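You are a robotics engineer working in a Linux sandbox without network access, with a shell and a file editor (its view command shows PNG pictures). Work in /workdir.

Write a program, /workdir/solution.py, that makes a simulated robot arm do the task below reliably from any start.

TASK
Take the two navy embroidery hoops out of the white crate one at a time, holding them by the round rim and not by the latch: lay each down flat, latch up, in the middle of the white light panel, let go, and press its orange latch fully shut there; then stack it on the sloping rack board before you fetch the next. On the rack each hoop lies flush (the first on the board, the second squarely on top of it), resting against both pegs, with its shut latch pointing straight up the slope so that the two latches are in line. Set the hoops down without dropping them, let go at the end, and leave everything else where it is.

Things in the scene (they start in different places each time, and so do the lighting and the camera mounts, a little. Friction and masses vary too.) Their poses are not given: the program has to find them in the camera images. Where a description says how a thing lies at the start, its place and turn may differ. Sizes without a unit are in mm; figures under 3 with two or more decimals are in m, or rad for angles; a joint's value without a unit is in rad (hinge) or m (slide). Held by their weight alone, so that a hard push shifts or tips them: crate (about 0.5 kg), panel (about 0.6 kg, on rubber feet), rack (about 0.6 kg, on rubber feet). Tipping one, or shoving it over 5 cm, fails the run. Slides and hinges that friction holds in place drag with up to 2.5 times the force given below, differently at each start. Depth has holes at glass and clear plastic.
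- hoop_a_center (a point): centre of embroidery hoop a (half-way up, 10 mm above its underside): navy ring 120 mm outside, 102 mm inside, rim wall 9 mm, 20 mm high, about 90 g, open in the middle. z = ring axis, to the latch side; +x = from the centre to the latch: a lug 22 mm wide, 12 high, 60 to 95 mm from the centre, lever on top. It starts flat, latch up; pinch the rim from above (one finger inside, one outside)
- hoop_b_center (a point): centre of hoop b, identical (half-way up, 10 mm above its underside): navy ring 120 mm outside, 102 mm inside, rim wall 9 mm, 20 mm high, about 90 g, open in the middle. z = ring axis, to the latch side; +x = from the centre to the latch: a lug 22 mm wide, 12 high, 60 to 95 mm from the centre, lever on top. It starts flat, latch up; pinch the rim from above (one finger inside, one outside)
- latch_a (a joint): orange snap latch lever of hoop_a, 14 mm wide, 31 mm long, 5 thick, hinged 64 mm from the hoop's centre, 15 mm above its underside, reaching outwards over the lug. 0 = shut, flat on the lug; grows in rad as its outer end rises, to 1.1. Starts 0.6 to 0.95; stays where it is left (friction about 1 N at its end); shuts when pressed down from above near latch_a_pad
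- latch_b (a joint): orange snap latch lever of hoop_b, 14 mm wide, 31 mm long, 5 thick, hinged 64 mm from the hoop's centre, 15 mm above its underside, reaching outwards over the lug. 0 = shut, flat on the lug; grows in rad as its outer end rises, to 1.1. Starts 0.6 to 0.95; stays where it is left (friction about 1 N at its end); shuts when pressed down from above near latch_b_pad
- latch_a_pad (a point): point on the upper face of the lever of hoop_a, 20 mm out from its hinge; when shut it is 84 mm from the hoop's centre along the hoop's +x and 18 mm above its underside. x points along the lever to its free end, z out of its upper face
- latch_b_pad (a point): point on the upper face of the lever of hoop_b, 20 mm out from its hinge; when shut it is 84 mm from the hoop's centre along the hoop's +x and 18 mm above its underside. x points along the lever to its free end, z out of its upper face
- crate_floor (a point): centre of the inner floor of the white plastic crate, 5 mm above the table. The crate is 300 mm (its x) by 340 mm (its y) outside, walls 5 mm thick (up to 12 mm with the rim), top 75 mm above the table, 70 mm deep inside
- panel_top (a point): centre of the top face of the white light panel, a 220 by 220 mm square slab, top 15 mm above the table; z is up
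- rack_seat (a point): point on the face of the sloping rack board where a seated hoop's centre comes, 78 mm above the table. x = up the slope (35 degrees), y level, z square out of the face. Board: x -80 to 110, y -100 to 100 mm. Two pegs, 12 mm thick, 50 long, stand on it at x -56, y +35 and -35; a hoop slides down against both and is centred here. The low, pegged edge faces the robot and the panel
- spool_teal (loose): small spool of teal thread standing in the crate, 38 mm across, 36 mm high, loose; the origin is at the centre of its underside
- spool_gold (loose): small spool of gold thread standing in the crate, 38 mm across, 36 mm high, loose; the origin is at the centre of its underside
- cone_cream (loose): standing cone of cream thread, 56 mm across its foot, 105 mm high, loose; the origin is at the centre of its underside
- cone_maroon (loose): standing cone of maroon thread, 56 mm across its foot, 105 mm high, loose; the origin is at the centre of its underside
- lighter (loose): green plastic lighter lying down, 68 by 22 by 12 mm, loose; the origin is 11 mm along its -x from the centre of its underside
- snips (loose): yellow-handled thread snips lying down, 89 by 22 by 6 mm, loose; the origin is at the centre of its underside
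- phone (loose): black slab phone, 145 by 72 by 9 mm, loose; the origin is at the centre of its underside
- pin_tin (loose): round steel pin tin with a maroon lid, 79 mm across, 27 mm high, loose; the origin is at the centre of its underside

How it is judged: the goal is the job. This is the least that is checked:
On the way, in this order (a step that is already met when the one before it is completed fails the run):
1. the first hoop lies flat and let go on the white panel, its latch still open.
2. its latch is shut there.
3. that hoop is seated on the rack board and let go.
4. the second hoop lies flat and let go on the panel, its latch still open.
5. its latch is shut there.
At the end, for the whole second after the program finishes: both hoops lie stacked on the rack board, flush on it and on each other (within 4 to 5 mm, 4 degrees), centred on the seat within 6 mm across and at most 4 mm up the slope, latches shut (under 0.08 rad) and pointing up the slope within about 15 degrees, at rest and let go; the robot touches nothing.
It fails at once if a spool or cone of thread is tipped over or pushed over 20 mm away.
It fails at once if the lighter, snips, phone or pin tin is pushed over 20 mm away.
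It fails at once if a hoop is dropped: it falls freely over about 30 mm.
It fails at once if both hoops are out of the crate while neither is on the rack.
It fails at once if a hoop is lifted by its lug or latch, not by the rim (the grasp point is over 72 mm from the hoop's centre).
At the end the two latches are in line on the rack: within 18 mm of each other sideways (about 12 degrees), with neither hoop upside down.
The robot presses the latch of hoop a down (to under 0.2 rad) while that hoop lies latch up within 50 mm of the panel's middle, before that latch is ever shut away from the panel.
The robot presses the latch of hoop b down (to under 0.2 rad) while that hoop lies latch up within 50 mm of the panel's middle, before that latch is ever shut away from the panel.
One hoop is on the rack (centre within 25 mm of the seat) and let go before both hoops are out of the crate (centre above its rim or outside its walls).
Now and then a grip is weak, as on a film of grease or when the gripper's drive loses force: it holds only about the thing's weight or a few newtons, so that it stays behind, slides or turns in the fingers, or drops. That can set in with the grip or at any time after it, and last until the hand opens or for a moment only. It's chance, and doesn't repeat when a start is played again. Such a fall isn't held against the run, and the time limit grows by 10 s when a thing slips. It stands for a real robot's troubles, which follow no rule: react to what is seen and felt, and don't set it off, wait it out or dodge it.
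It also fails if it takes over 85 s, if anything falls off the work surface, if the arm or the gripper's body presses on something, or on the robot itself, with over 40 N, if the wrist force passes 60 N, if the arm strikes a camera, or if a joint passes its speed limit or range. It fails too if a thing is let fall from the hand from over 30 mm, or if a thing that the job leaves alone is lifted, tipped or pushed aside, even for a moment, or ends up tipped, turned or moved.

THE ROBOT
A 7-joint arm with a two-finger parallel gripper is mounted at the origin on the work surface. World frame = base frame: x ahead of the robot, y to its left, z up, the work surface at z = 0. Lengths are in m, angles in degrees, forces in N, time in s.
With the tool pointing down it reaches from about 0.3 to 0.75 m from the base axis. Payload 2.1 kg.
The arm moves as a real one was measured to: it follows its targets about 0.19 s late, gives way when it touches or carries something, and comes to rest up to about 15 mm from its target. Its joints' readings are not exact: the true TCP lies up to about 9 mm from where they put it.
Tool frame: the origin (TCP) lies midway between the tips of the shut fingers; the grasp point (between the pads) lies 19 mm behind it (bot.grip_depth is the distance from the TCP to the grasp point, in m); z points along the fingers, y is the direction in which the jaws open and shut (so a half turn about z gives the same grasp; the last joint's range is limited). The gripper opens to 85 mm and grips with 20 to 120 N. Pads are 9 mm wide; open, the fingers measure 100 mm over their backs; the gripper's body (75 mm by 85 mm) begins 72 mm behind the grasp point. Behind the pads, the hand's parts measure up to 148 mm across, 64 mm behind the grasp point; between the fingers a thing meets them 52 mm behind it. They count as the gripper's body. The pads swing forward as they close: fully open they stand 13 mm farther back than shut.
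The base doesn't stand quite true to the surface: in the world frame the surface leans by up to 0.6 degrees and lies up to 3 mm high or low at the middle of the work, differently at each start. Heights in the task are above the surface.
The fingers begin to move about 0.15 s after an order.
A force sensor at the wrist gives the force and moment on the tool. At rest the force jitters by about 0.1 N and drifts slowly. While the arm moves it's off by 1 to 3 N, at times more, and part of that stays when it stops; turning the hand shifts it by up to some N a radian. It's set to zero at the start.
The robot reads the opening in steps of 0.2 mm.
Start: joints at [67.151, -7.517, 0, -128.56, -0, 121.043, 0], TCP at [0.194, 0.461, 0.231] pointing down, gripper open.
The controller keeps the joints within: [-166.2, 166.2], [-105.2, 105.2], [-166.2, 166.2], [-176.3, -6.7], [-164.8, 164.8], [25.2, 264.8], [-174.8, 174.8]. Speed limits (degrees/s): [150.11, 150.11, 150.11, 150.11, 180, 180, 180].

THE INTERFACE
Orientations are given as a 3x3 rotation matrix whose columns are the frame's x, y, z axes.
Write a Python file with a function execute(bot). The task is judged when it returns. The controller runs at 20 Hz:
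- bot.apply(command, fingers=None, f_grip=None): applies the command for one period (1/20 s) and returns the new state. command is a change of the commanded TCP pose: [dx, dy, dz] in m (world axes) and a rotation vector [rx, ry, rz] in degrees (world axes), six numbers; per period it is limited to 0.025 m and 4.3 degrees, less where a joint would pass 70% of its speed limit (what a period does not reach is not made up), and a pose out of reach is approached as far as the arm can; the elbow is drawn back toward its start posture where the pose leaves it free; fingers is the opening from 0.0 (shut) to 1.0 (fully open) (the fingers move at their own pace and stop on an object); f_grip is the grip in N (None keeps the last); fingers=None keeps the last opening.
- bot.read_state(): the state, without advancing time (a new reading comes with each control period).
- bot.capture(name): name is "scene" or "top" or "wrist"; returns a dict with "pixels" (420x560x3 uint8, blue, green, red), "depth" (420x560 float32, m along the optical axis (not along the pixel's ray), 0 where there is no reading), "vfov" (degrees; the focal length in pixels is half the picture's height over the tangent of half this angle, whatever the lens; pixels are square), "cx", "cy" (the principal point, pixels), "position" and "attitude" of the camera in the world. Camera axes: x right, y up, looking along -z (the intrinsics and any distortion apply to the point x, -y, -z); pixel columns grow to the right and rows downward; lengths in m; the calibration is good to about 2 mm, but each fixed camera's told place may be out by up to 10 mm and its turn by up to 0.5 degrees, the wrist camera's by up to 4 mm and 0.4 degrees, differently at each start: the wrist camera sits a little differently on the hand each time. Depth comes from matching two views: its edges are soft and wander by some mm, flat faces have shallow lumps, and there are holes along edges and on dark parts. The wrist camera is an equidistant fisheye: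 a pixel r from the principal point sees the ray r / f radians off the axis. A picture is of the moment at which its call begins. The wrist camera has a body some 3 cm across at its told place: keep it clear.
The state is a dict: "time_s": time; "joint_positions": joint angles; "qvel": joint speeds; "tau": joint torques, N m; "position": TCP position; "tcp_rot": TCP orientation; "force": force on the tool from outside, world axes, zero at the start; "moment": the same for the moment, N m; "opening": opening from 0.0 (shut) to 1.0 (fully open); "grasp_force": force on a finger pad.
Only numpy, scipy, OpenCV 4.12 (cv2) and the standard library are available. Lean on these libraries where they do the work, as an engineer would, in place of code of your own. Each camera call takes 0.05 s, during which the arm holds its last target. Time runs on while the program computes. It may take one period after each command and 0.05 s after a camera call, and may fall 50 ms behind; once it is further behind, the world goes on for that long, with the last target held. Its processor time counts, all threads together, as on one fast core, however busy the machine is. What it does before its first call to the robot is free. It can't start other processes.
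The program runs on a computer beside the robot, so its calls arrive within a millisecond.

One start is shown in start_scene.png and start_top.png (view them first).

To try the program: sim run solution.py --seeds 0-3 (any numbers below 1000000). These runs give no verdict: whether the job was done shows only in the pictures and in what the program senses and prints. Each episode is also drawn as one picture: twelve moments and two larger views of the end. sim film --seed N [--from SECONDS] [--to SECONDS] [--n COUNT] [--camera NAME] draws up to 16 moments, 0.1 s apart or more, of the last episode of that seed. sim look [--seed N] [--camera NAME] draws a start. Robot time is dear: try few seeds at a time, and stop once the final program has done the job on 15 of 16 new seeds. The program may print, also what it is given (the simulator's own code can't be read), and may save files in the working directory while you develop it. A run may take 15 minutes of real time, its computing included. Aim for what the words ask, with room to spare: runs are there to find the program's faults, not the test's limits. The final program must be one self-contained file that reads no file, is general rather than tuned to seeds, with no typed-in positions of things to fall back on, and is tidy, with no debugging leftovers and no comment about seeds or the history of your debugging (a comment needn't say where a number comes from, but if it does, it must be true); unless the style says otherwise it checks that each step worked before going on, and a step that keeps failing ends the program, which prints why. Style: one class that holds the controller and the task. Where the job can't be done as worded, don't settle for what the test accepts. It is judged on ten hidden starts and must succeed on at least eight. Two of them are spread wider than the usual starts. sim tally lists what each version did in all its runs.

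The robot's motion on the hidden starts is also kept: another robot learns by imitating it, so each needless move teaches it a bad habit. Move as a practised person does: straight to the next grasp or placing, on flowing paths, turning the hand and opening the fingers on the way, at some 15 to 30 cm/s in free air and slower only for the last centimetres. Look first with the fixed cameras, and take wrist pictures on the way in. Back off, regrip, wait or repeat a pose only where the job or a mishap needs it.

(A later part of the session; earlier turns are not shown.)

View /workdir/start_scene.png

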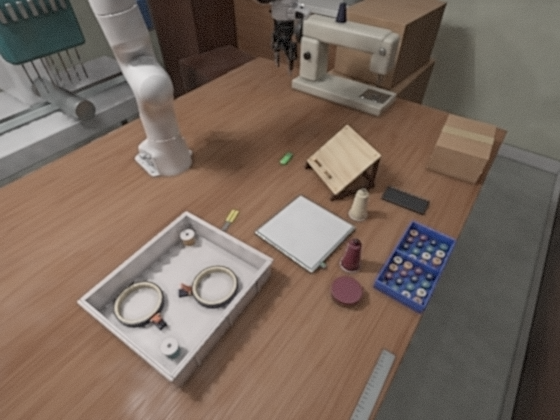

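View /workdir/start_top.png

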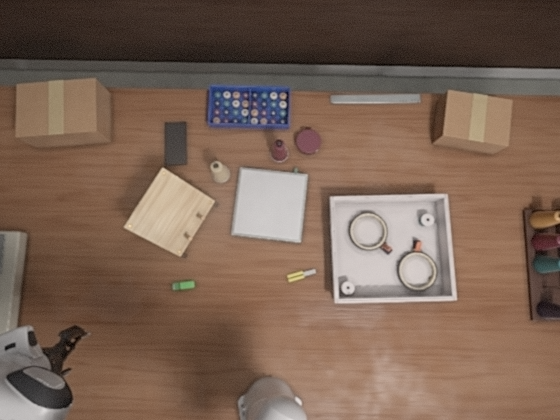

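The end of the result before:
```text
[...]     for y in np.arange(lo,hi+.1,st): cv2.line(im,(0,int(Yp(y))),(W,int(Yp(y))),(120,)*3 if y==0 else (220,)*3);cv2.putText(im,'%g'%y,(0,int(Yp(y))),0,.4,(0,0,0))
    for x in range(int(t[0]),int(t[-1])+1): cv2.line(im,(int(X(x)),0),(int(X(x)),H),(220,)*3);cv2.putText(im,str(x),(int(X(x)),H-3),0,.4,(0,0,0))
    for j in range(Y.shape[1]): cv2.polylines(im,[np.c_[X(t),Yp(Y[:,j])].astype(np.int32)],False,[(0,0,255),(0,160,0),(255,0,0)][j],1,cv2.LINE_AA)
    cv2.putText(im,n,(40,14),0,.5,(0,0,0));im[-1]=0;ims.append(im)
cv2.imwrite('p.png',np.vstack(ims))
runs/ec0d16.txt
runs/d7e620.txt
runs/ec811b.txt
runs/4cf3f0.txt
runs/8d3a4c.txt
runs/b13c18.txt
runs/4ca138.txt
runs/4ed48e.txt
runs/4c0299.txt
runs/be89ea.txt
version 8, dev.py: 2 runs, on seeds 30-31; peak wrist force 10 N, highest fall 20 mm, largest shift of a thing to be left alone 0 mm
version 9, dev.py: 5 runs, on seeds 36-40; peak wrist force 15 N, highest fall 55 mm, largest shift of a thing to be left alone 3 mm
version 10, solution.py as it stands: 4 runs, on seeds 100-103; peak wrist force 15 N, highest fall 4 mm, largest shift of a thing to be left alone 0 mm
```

```bash
cd /workdir && sim film --seed 101 --from 4.2 --to 7.2 --n 16 --camera wrist; sim film --seed 100 --from 23.6 --to 26.6 --n 16 --camera wrist; python3 - <<'E'
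import pickle,glob,numpy as np,os
for f in sorted(glob.glob('runs/*.pkl'),key=os.path.getmtime)[-32:]:
    L,_=pickle.load(open(f,'rb'))
    g=np.array([l['grasp_force'] for l in L]);h=np.array([l.get('held',False) for l in L]);t=np.array([l['time_s'] for l in L]);ff=np.array([l['f'] for l in L])
    m=h&(ff==0)
    i=np.flatnonzero(m[1:]&(g[1:]<20)&(g[:-1]>=20))+1
    print(f,'held force pct',np.percentile(g[m],[1,5,50]).round(1) if m.any() else '',[(round(t[k],1),g[k-3:k+6].round(0).tolist()) for k in i])
E
```

```text
picture: /workdir/pics/part_1_101.png
picture: /workdir/pics/part_2_100.png
runs/d8777f.pkl held force pct [61.5 61.5 61.7] []
runs/85e24e.pkl held force pct [61.4 61.4 62. ] []
runs/4d0b15.pkl held force pct [57.6 57.6 62. ] []
runs/d8cfe6.pkl held force pct [27.2 27.2 61.2] []
runs/422642.pkl held force pct [ 4.8 15.9 61.8] [(np.float64(4.5), [62.0, 62.0, 62.0, 12.0, 7.0, 4.0, 0.0, 0.0, 0.0]), (np.float64(12.9), [62.0, 62.0, 62.0, 15.0, 15.0, 15.0, 15.0, 15.0, 15.0]), (np.float64(15.4), [22.0, 21.0, 21.0, 18.0, 17.0, 18.0, 17.0, 17.0, 17.0])]
runs/b2a472.pkl held force pct [61.8 61.8 62. ] []
runs/b37b61.pkl held force pct [ 5.5 14.2 61.8] [(np.float64(12.0), [62.0, 62.0, 62.0, 14.0, 14.0, 14.0, 14.0, 14.0, 14.0]), (np.float64(27.2), [62.0, 62.0, 62.0, 12.0, 5.0, 5.0, 5.0, 6.0, 6.0])]
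runs/0ad4a8.pkl held force pct [24.1 24.1 60.5] [(np.float64(18.7), [62.0, 62.0, 62.0, 19.0, 66.0, 66.0, 66.0, 66.0, 66.0])]
runs/642be9.pkl held force pct [44.5 58.6 62.2] [(np.float64(25.1), [62.0, 62.0, 62.0, 14.0, 13.0, 40.0, 66.0, 66.0, 66.0])]
runs/1246ff.pkl held force pct [61.3 61.3 61.8] []
runs/ab105a.pkl held force pct [61.6 61.6 61.7] []
runs/341046.pkl held force pct [61.6 61.6 61.8] []
runs/3786d3.pkl held force pct [ 4.2 61.6 61.8] [(np.float64(4.6), [62.0, 62.0, 62.0, 11.0, 1.0, 0.0, 0.0, 0.0, 0.0])]
runs/996169.pkl held force pct [ 0.1 22.9 61.7] []
runs/3fa814.pkl held force pct [ 0.  12.7 61.9] [(np.float64(24.0), [62.0, 62.0, 54.0, 13.0, 13.0, 13.0, 13.0, 13.0, 13.0])]
runs/e70d2c.pkl held force pct [ 0.  58.7 61.8] []
runs/0d248c.pkl held force pct [ 0.  58.6 61.8] []
runs/720e6d.pkl held force pct [ 0.  38.9 58.7] [(np.float64(6.3), [0.0, 0.0, 29.0, 0.0, 0.0, 0.0, 0.0, 0.0, 0.0])]
runs/133ea1.pkl held force pct [ 0.  58.6 61.8] []
runs/16eb11.pkl held force pct [ 0.  58.5 61.6] []
runs/3beb69.pkl held force pct [ 0.  58.5 62. ] []
runs/8c8216.pkl held force pct [ 0.  60.4 61.7] [(np.float64(4.3), [62.0, 62.0, 62.0, 16.0, 6.0, 66.0, 66.0, 66.0, 66.0]), (np.float64(5.6), [66.0, 66.0, 66.0, 0.0, 36.0, 61.0, 62.0, 61.0, 61.0])]
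runs/be89ea.pkl held force pct [11.4 60.4 62.1] [(np.float64(11.2), [62.0, 62.0, 54.0, 12.0, 66.0, 66.0, 66.0, 66.0, 66.0]), (np.float64(12.1), [66.0, 66.0, 66.0, 0.0, 44.0, 61.0, 61.0, 61.0, 61.0]), (np.float64(13.1), [61.0, 61.0, 61.0, 10.0, 64.0, 64.0, 64.0, 64.0, 64.0]), (np.float64(21.2), [62.0, 62.0, 62.0, 0.0, 45.0, 60.0, 60.0, 60.0, 60.0])]
runs/4c0299.pkl held force pct [41.5 61.5 61.8] [(np.float64(11.5), [61.0, 61.0, 61.0, 0.0, 45.0, 62.0, 62.0, 62.0, 62.0]), (np.float64(19.6), [62.0, 62.0, 62.0, 0.0, 39.0, 62.0, 62.0, 62.0, 62.0])]
runs/4ed48e.pkl held force pct [ 0.  61.5 61.6] []
runs/4ca138.pkl held force pct [ 0.  61.7 61.9] [(np.float64(11.7), [62.0, 62.0, 62.0, 0.0, 45.0, 62.0, 62.0, 62.0, 62.0])]
runs/b13c18.pkl held force pct [ 0.  58.  60.6] [(np.float64(5.4), [59.0, 59.0, 59.0, 0.0, 53.0, 60.0, 60.0, 60.0, 60.0]), (np.float64(11.6), [62.0, 62.0, 62.0, 11.0, 2.0, 0.0, 0.0, 0.0, 0.0]), (np.float64(22.0), [59.0, 61.0, 61.0, 16.0, 15.0, 11.0, 5.0, 0.0, 0.0])]
runs/8d3a4c.pkl held force pct [ 0.  58.6 60.3] [(np.float64(11.2), [61.0, 61.0, 61.0, 0.0, 0.0, 51.0, 60.0, 60.0, 60.0]), (np.float64(18.9), [59.0, 59.0, 59.0, 0.0, 0.0, 1.0, 0.0, 0.0, 0.0])]
runs/4cf3f0.pkl held force pct [ 0.  54.2 61.6] []
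runs/ec811b.pkl held force pct [ 0.  58.9 61.9] [(np.float64(12.5), [62.0, 62.0, 62.0, 0.0, 0.0, 0.0, 0.0, 0.0, 0.0])]
runs/d7e620.pkl held force pct [ 0.  58.7 61.4] []
runs/ec0d16.pkl held force pct [ 0.  60.6 61.8] [(np.float64(24.2), [61.0, 61.0, 61.0, 0.0, 0.0, 0.0, 0.0, 0.0, 0.0])]
```

View /workdir/pics/part_1_101.png

View /workdir/pics/part_2_100.png

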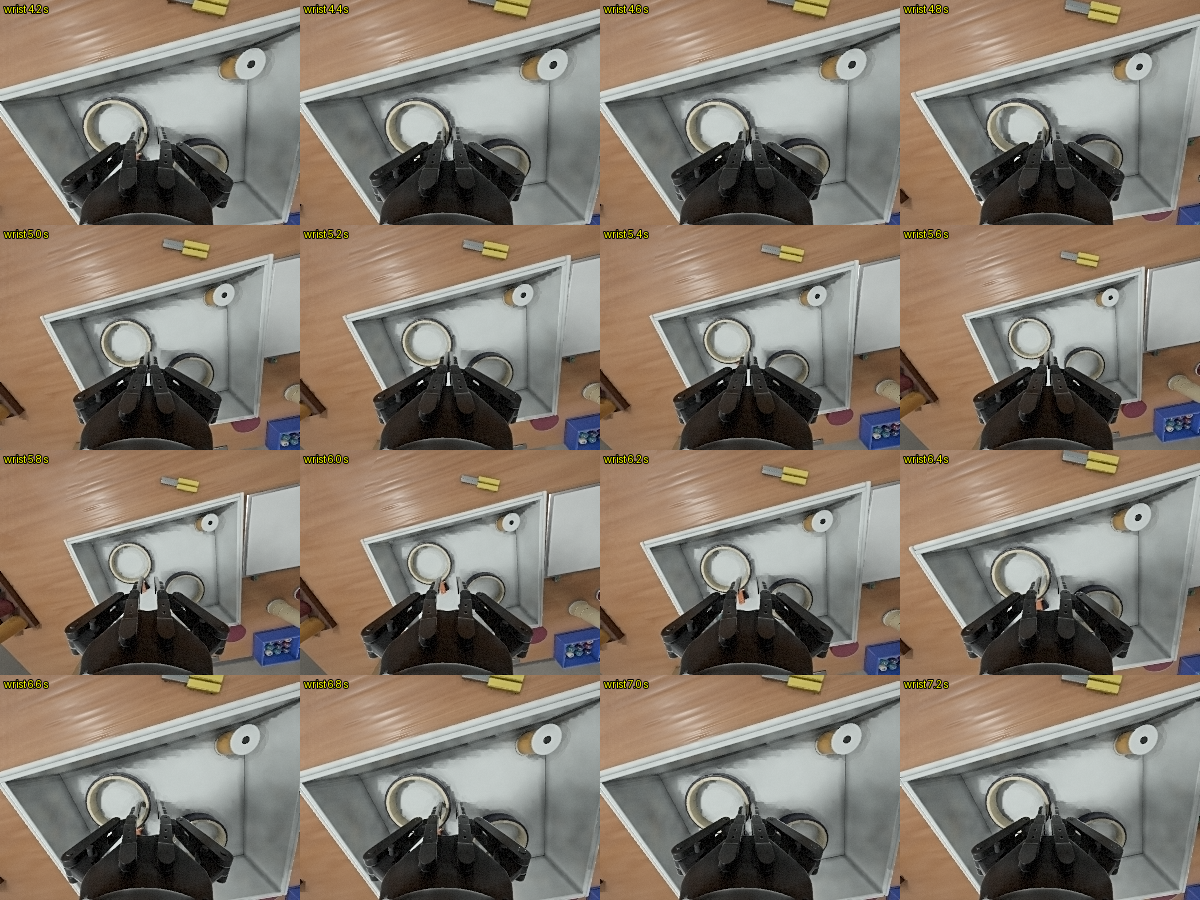

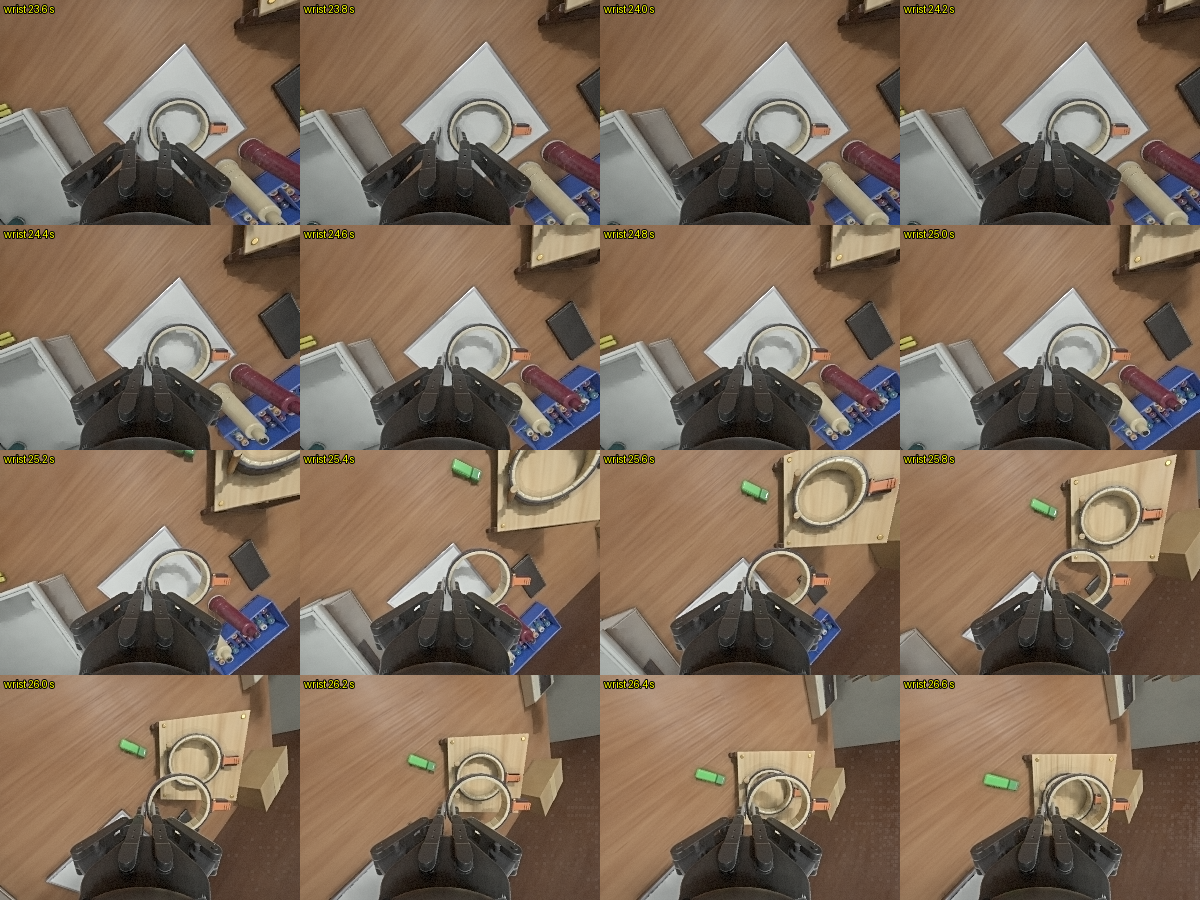

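```bash
cd /workdir && awk '$1>25.5' runs/b37b61.txt | cut -c1-150; echo; awk '$1>11.5 && $1<17' runs/422642.txt | cut -c1-150; sim run solution.py --seeds 104-109
```

```text
25.67  held True [ -1.8 -55.3   4.3] az -91.0 tilt 0.5
25.67  rack True [541.4 249.2  81.6] az 65.8 tilt 35.6
26.17  held True [ -2.  -55.3   4.6] az -91.1 tilt 0.2
26.17  rack True [545.1 248.6  82.3] az 65.5 tilt 35.5
26.87  touch True short by -0.1 [ 6.4  0.2 -0.1] az 0.0 tilt 0.0
27.47  touch True short by -1.2 [-1.2  0.4  0.4] az 0.1 tilt 0.2
28.07  rack True [544.5 248.3  81.8] az 65.2 tilt 35.4
28.07  hoop True [539.1 237.7  97.9] az 65.1 tilt 35.4 -0.01

11.51  hoop True [527.6  68.2  20.4] az 104.2 tilt 0.2 0.01
11.91  hoop True [524.8  66.6  19.7] az 104.1 tilt 0.6 0.08
12.61  grip err [ 0.7 -1.5 -0.2] az 0.0 tilt 0.1 gap 4.4
12.61 > seat_on_rack
13.51  held [ -2.  -54.7   5.4] az -91.4 tilt 1.1
13.51  rack True [524.5 336.6  81.7] az 66.7 tilt 34.8
14.16  held [ -1.9 -54.6   5.3] az -91.3 tilt 1.1
14.16  rack True [528.  336.7  82.1] az 66.4 tilt 34.7
15.21  touch True short by -4.8 [ 4.6 -0.9 -4.8] az 0.0 tilt 0.2
16.11  touch True short by -1.8 [-1.7 -0.7 -4.3] az 0.2 tilt 0.4
16.86 > check_seated
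16.96  rack True [527.  336.1  81.4] az 66.1 tilt 34.6
16.96  hoop True [527.2 336.1  81.1] az 66.9 tilt 34.3 0.08
16.96  plan cost 2.4 grip -150 bearing 105
16.96 > pick
seed 104: ran (31.02 s, 0.12 s of it while the program computed)
  peaks (forces smoothed over 0.04 s; joint_speed as a share of its limit): {'wrist_N': 9.37, 'joint_speed': 0.49}
  printed:
    25.3 s, hoop 2: the grip went weak
    Both hoops are stacked on the rack.
seed 105: ran (30.82 s, 0.12 s of it while the program computed)
  peaks (forces smoothed over 0.04 s; joint_speed as a share of its limit): {'wrist_N': 10.28, 'joint_speed': 0.61}
  printed:
    12.6 s, hoop 1: the grip went weak
    Both hoops are stacked on the rack.
seed 106: ran (32.72 s, 0.12 s of it while the program computed)
  peaks (forces smoothed over 0.04 s; joint_speed as a share of its limit): {'wrist_N': 10.28, 'joint_speed': 0.53}
  printed:
    7.9 s, hoop 1: the grip went weak
    Both hoops are stacked on the rack.
seed 107: ran (32.87 s, 0.12 s of it while the program computed)
  peaks (forces smoothed over 0.04 s; joint_speed as a share of its limit): {'wrist_N': 11.19, 'joint_speed': 0.56}
  printed:
    Both hoops are stacked on the rack.
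seed 108: ran (30.72 s, 0.12 s of it while the program computed)
  peaks (forces smoothed over 0.04 s; joint_speed as a share of its limit): {'wrist_N': 13.11, 'joint_speed': 0.57}
  printed:
    12.2 s, hoop 1: the grip went weak
    Both hoops are stacked on the rack.
seed 109: ran (31.72 s, 0.07 s of it while the program computed)
  peaks (forces smoothed over 0.04 s; joint_speed as a share of its limit): {'wrist_N': 11.81, 'joint_speed': 0.53}
  printed:
    Both hoops are stacked on the rack.
seed 104 drawn, picture: /workdir/pics/film_62_104.png
seed 105 drawn, picture: /workdir/pics/film_62_105.png
seed 106 drawn, picture: /workdir/pics/film_62_106.png
seed 107 drawn, picture: /workdir/pics/film_62_107.png
seed 108 drawn, picture: /workdir/pics/film_62_108.png
seed 109 drawn, picture: /workdir/pics/film_62_109.png
6 run
```

```bash
cd /workdir && sim run solution.py --seeds 110-115; sim tally | tail -2
```

```text
seed 110: ran (30.91 s, 0.11 s of it while the program computed)
  peaks (forces smoothed over 0.04 s; joint_speed as a share of its limit): {'wrist_N': 12.8, 'joint_speed': 0.48}
  printed:
    Both hoops are stacked on the rack.
seed 111: ran (32.96 s, 0.11 s of it while the program computed)
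  peaks (forces smoothed over 0.04 s; joint_speed as a share of its limit): {'wrist_N': 10.67, 'joint_speed': 0.46}
  printed:
    Both hoops are stacked on the rack.
seed 112: ran (30.41 s, 0.11 s of it while the program computed)
  peaks (forces smoothed over 0.04 s; joint_speed as a share of its limit): {'wrist_N': 11.84, 'joint_speed': 0.51}
  printed:
    Both hoops are stacked on the rack.
seed 113: ran (31.4 s, 0.1 s of it while the program computed)
  peaks (forces smoothed over 0.04 s; joint_speed as a share of its limit): {'wrist_N': 14.29, 'joint_speed': 0.49}
  printed:
    Both hoops are stacked on the rack.
seed 114: ran (30.0 s, 0.1 s of it while the program computed)
  peaks (forces smoothed over 0.04 s; joint_speed as a share of its limit): {'wrist_N': 12.03, 'joint_speed': 0.57}
  printed:
    Both hoops are stacked on the rack.
seed 115: ran (31.02 s, 0.12 s of it while the program computed)
  peaks (forces smoothed over 0.04 s; joint_speed as a share of its limit): {'wrist_N': 9.36, 'joint_speed': 0.47}
  printed:
    12.1 s, hoop 1: the grip went weak
    Both hoops are stacked on the rack.
seed 110 drawn, picture: /workdir/pics/film_68_110.png
seed 111 drawn, picture: /workdir/pics/film_68_111.png
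seed 112 drawn, picture: /workdir/pics/film_68_112.png
seed 113 drawn, picture: /workdir/pics/film_68_113.png
seed 114 drawn, picture: /workdir/pics/film_68_114.png
seed 115 drawn, picture: /workdir/pics/film_68_115.png
6 run
version 9, dev.py: 5 runs, on seeds 36-40; peak wrist force 15 N, highest fall 55 mm, largest shift of a thing to be left alone 3 mm
version 10, solution.py as it stands: 16 runs, on seeds 100-115; peak wrist force 15 N, highest fall 4 mm, largest shift of a thing to be left alone 0 mm
```

```bash
cd /workdir && python3 - <<'E'
import cv2,glob,numpy as np
fs=[sorted(glob.glob(f'pics/film_*_{s}.png'))[-1] for s in range(100,116)]
W=[];T=[]
for s,f in zip(range(100,116),fs):
    im=cv2.imread(f)
    w=cv2.resize(im[790:1020,230:470],(400,383),interpolation=cv2.INTER_CUBIC);t=cv2.resize(im[675:,600:],(480,360),interpolation=cv2.INTER_AREA)
    for x in(w,t):cv2.putText(x,str(s),(5,40),0,.8,(0,255,255),2)
    W.append(w);T.append(t)
g=lambda L:np.vstack([np.hstack(L[i:i+4]) for i in range(0,16,4)])
cv2.imwrite('ends_w.png',g(W));cv2.imwrite('ends_t.png',g(T))
E
```

View /workdir/ends_w.png

View /workdir/ends_t.png

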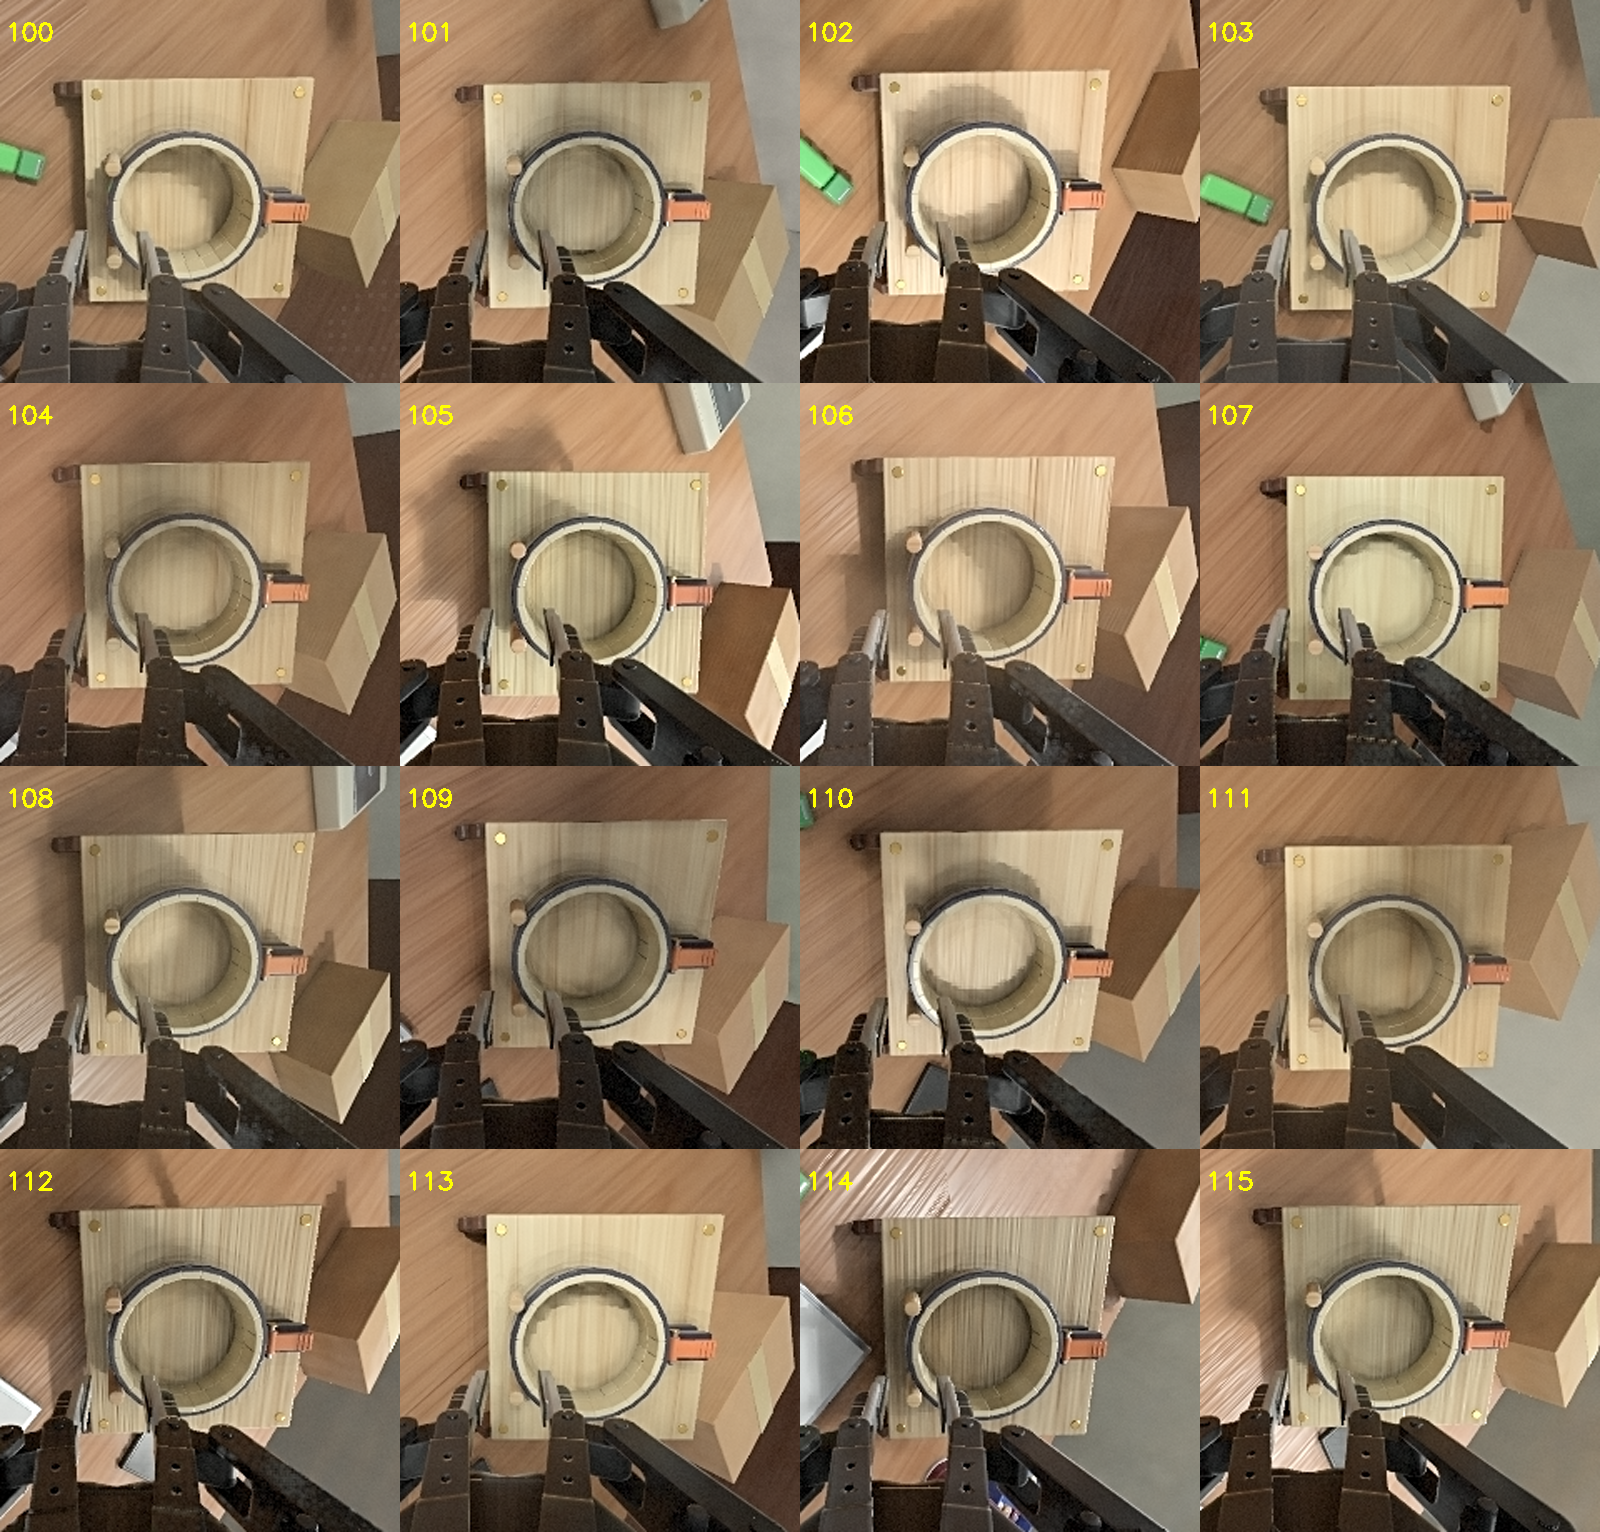

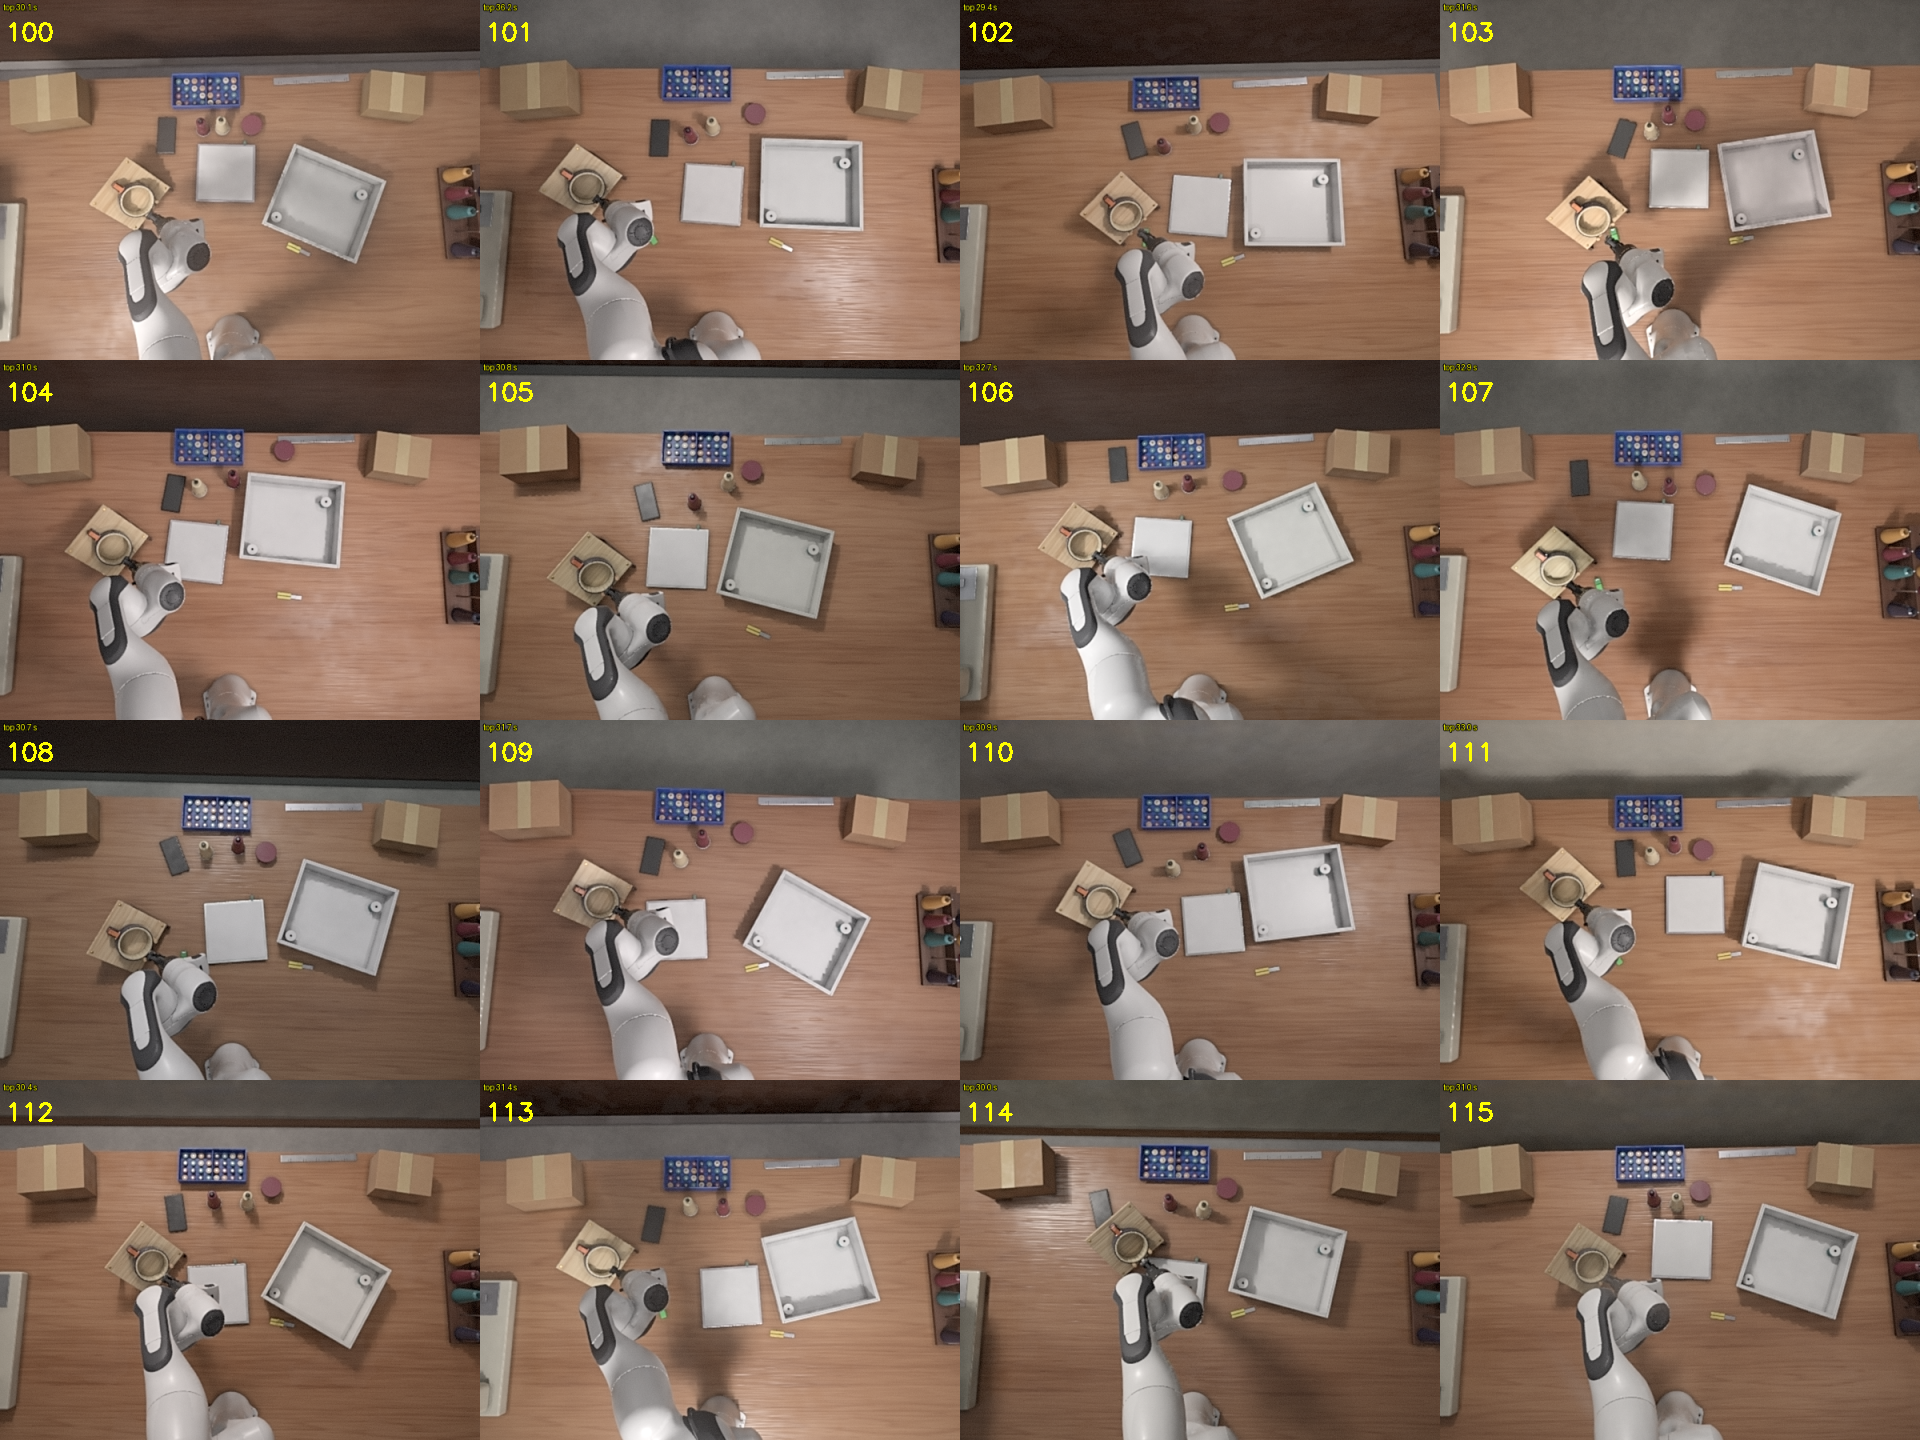

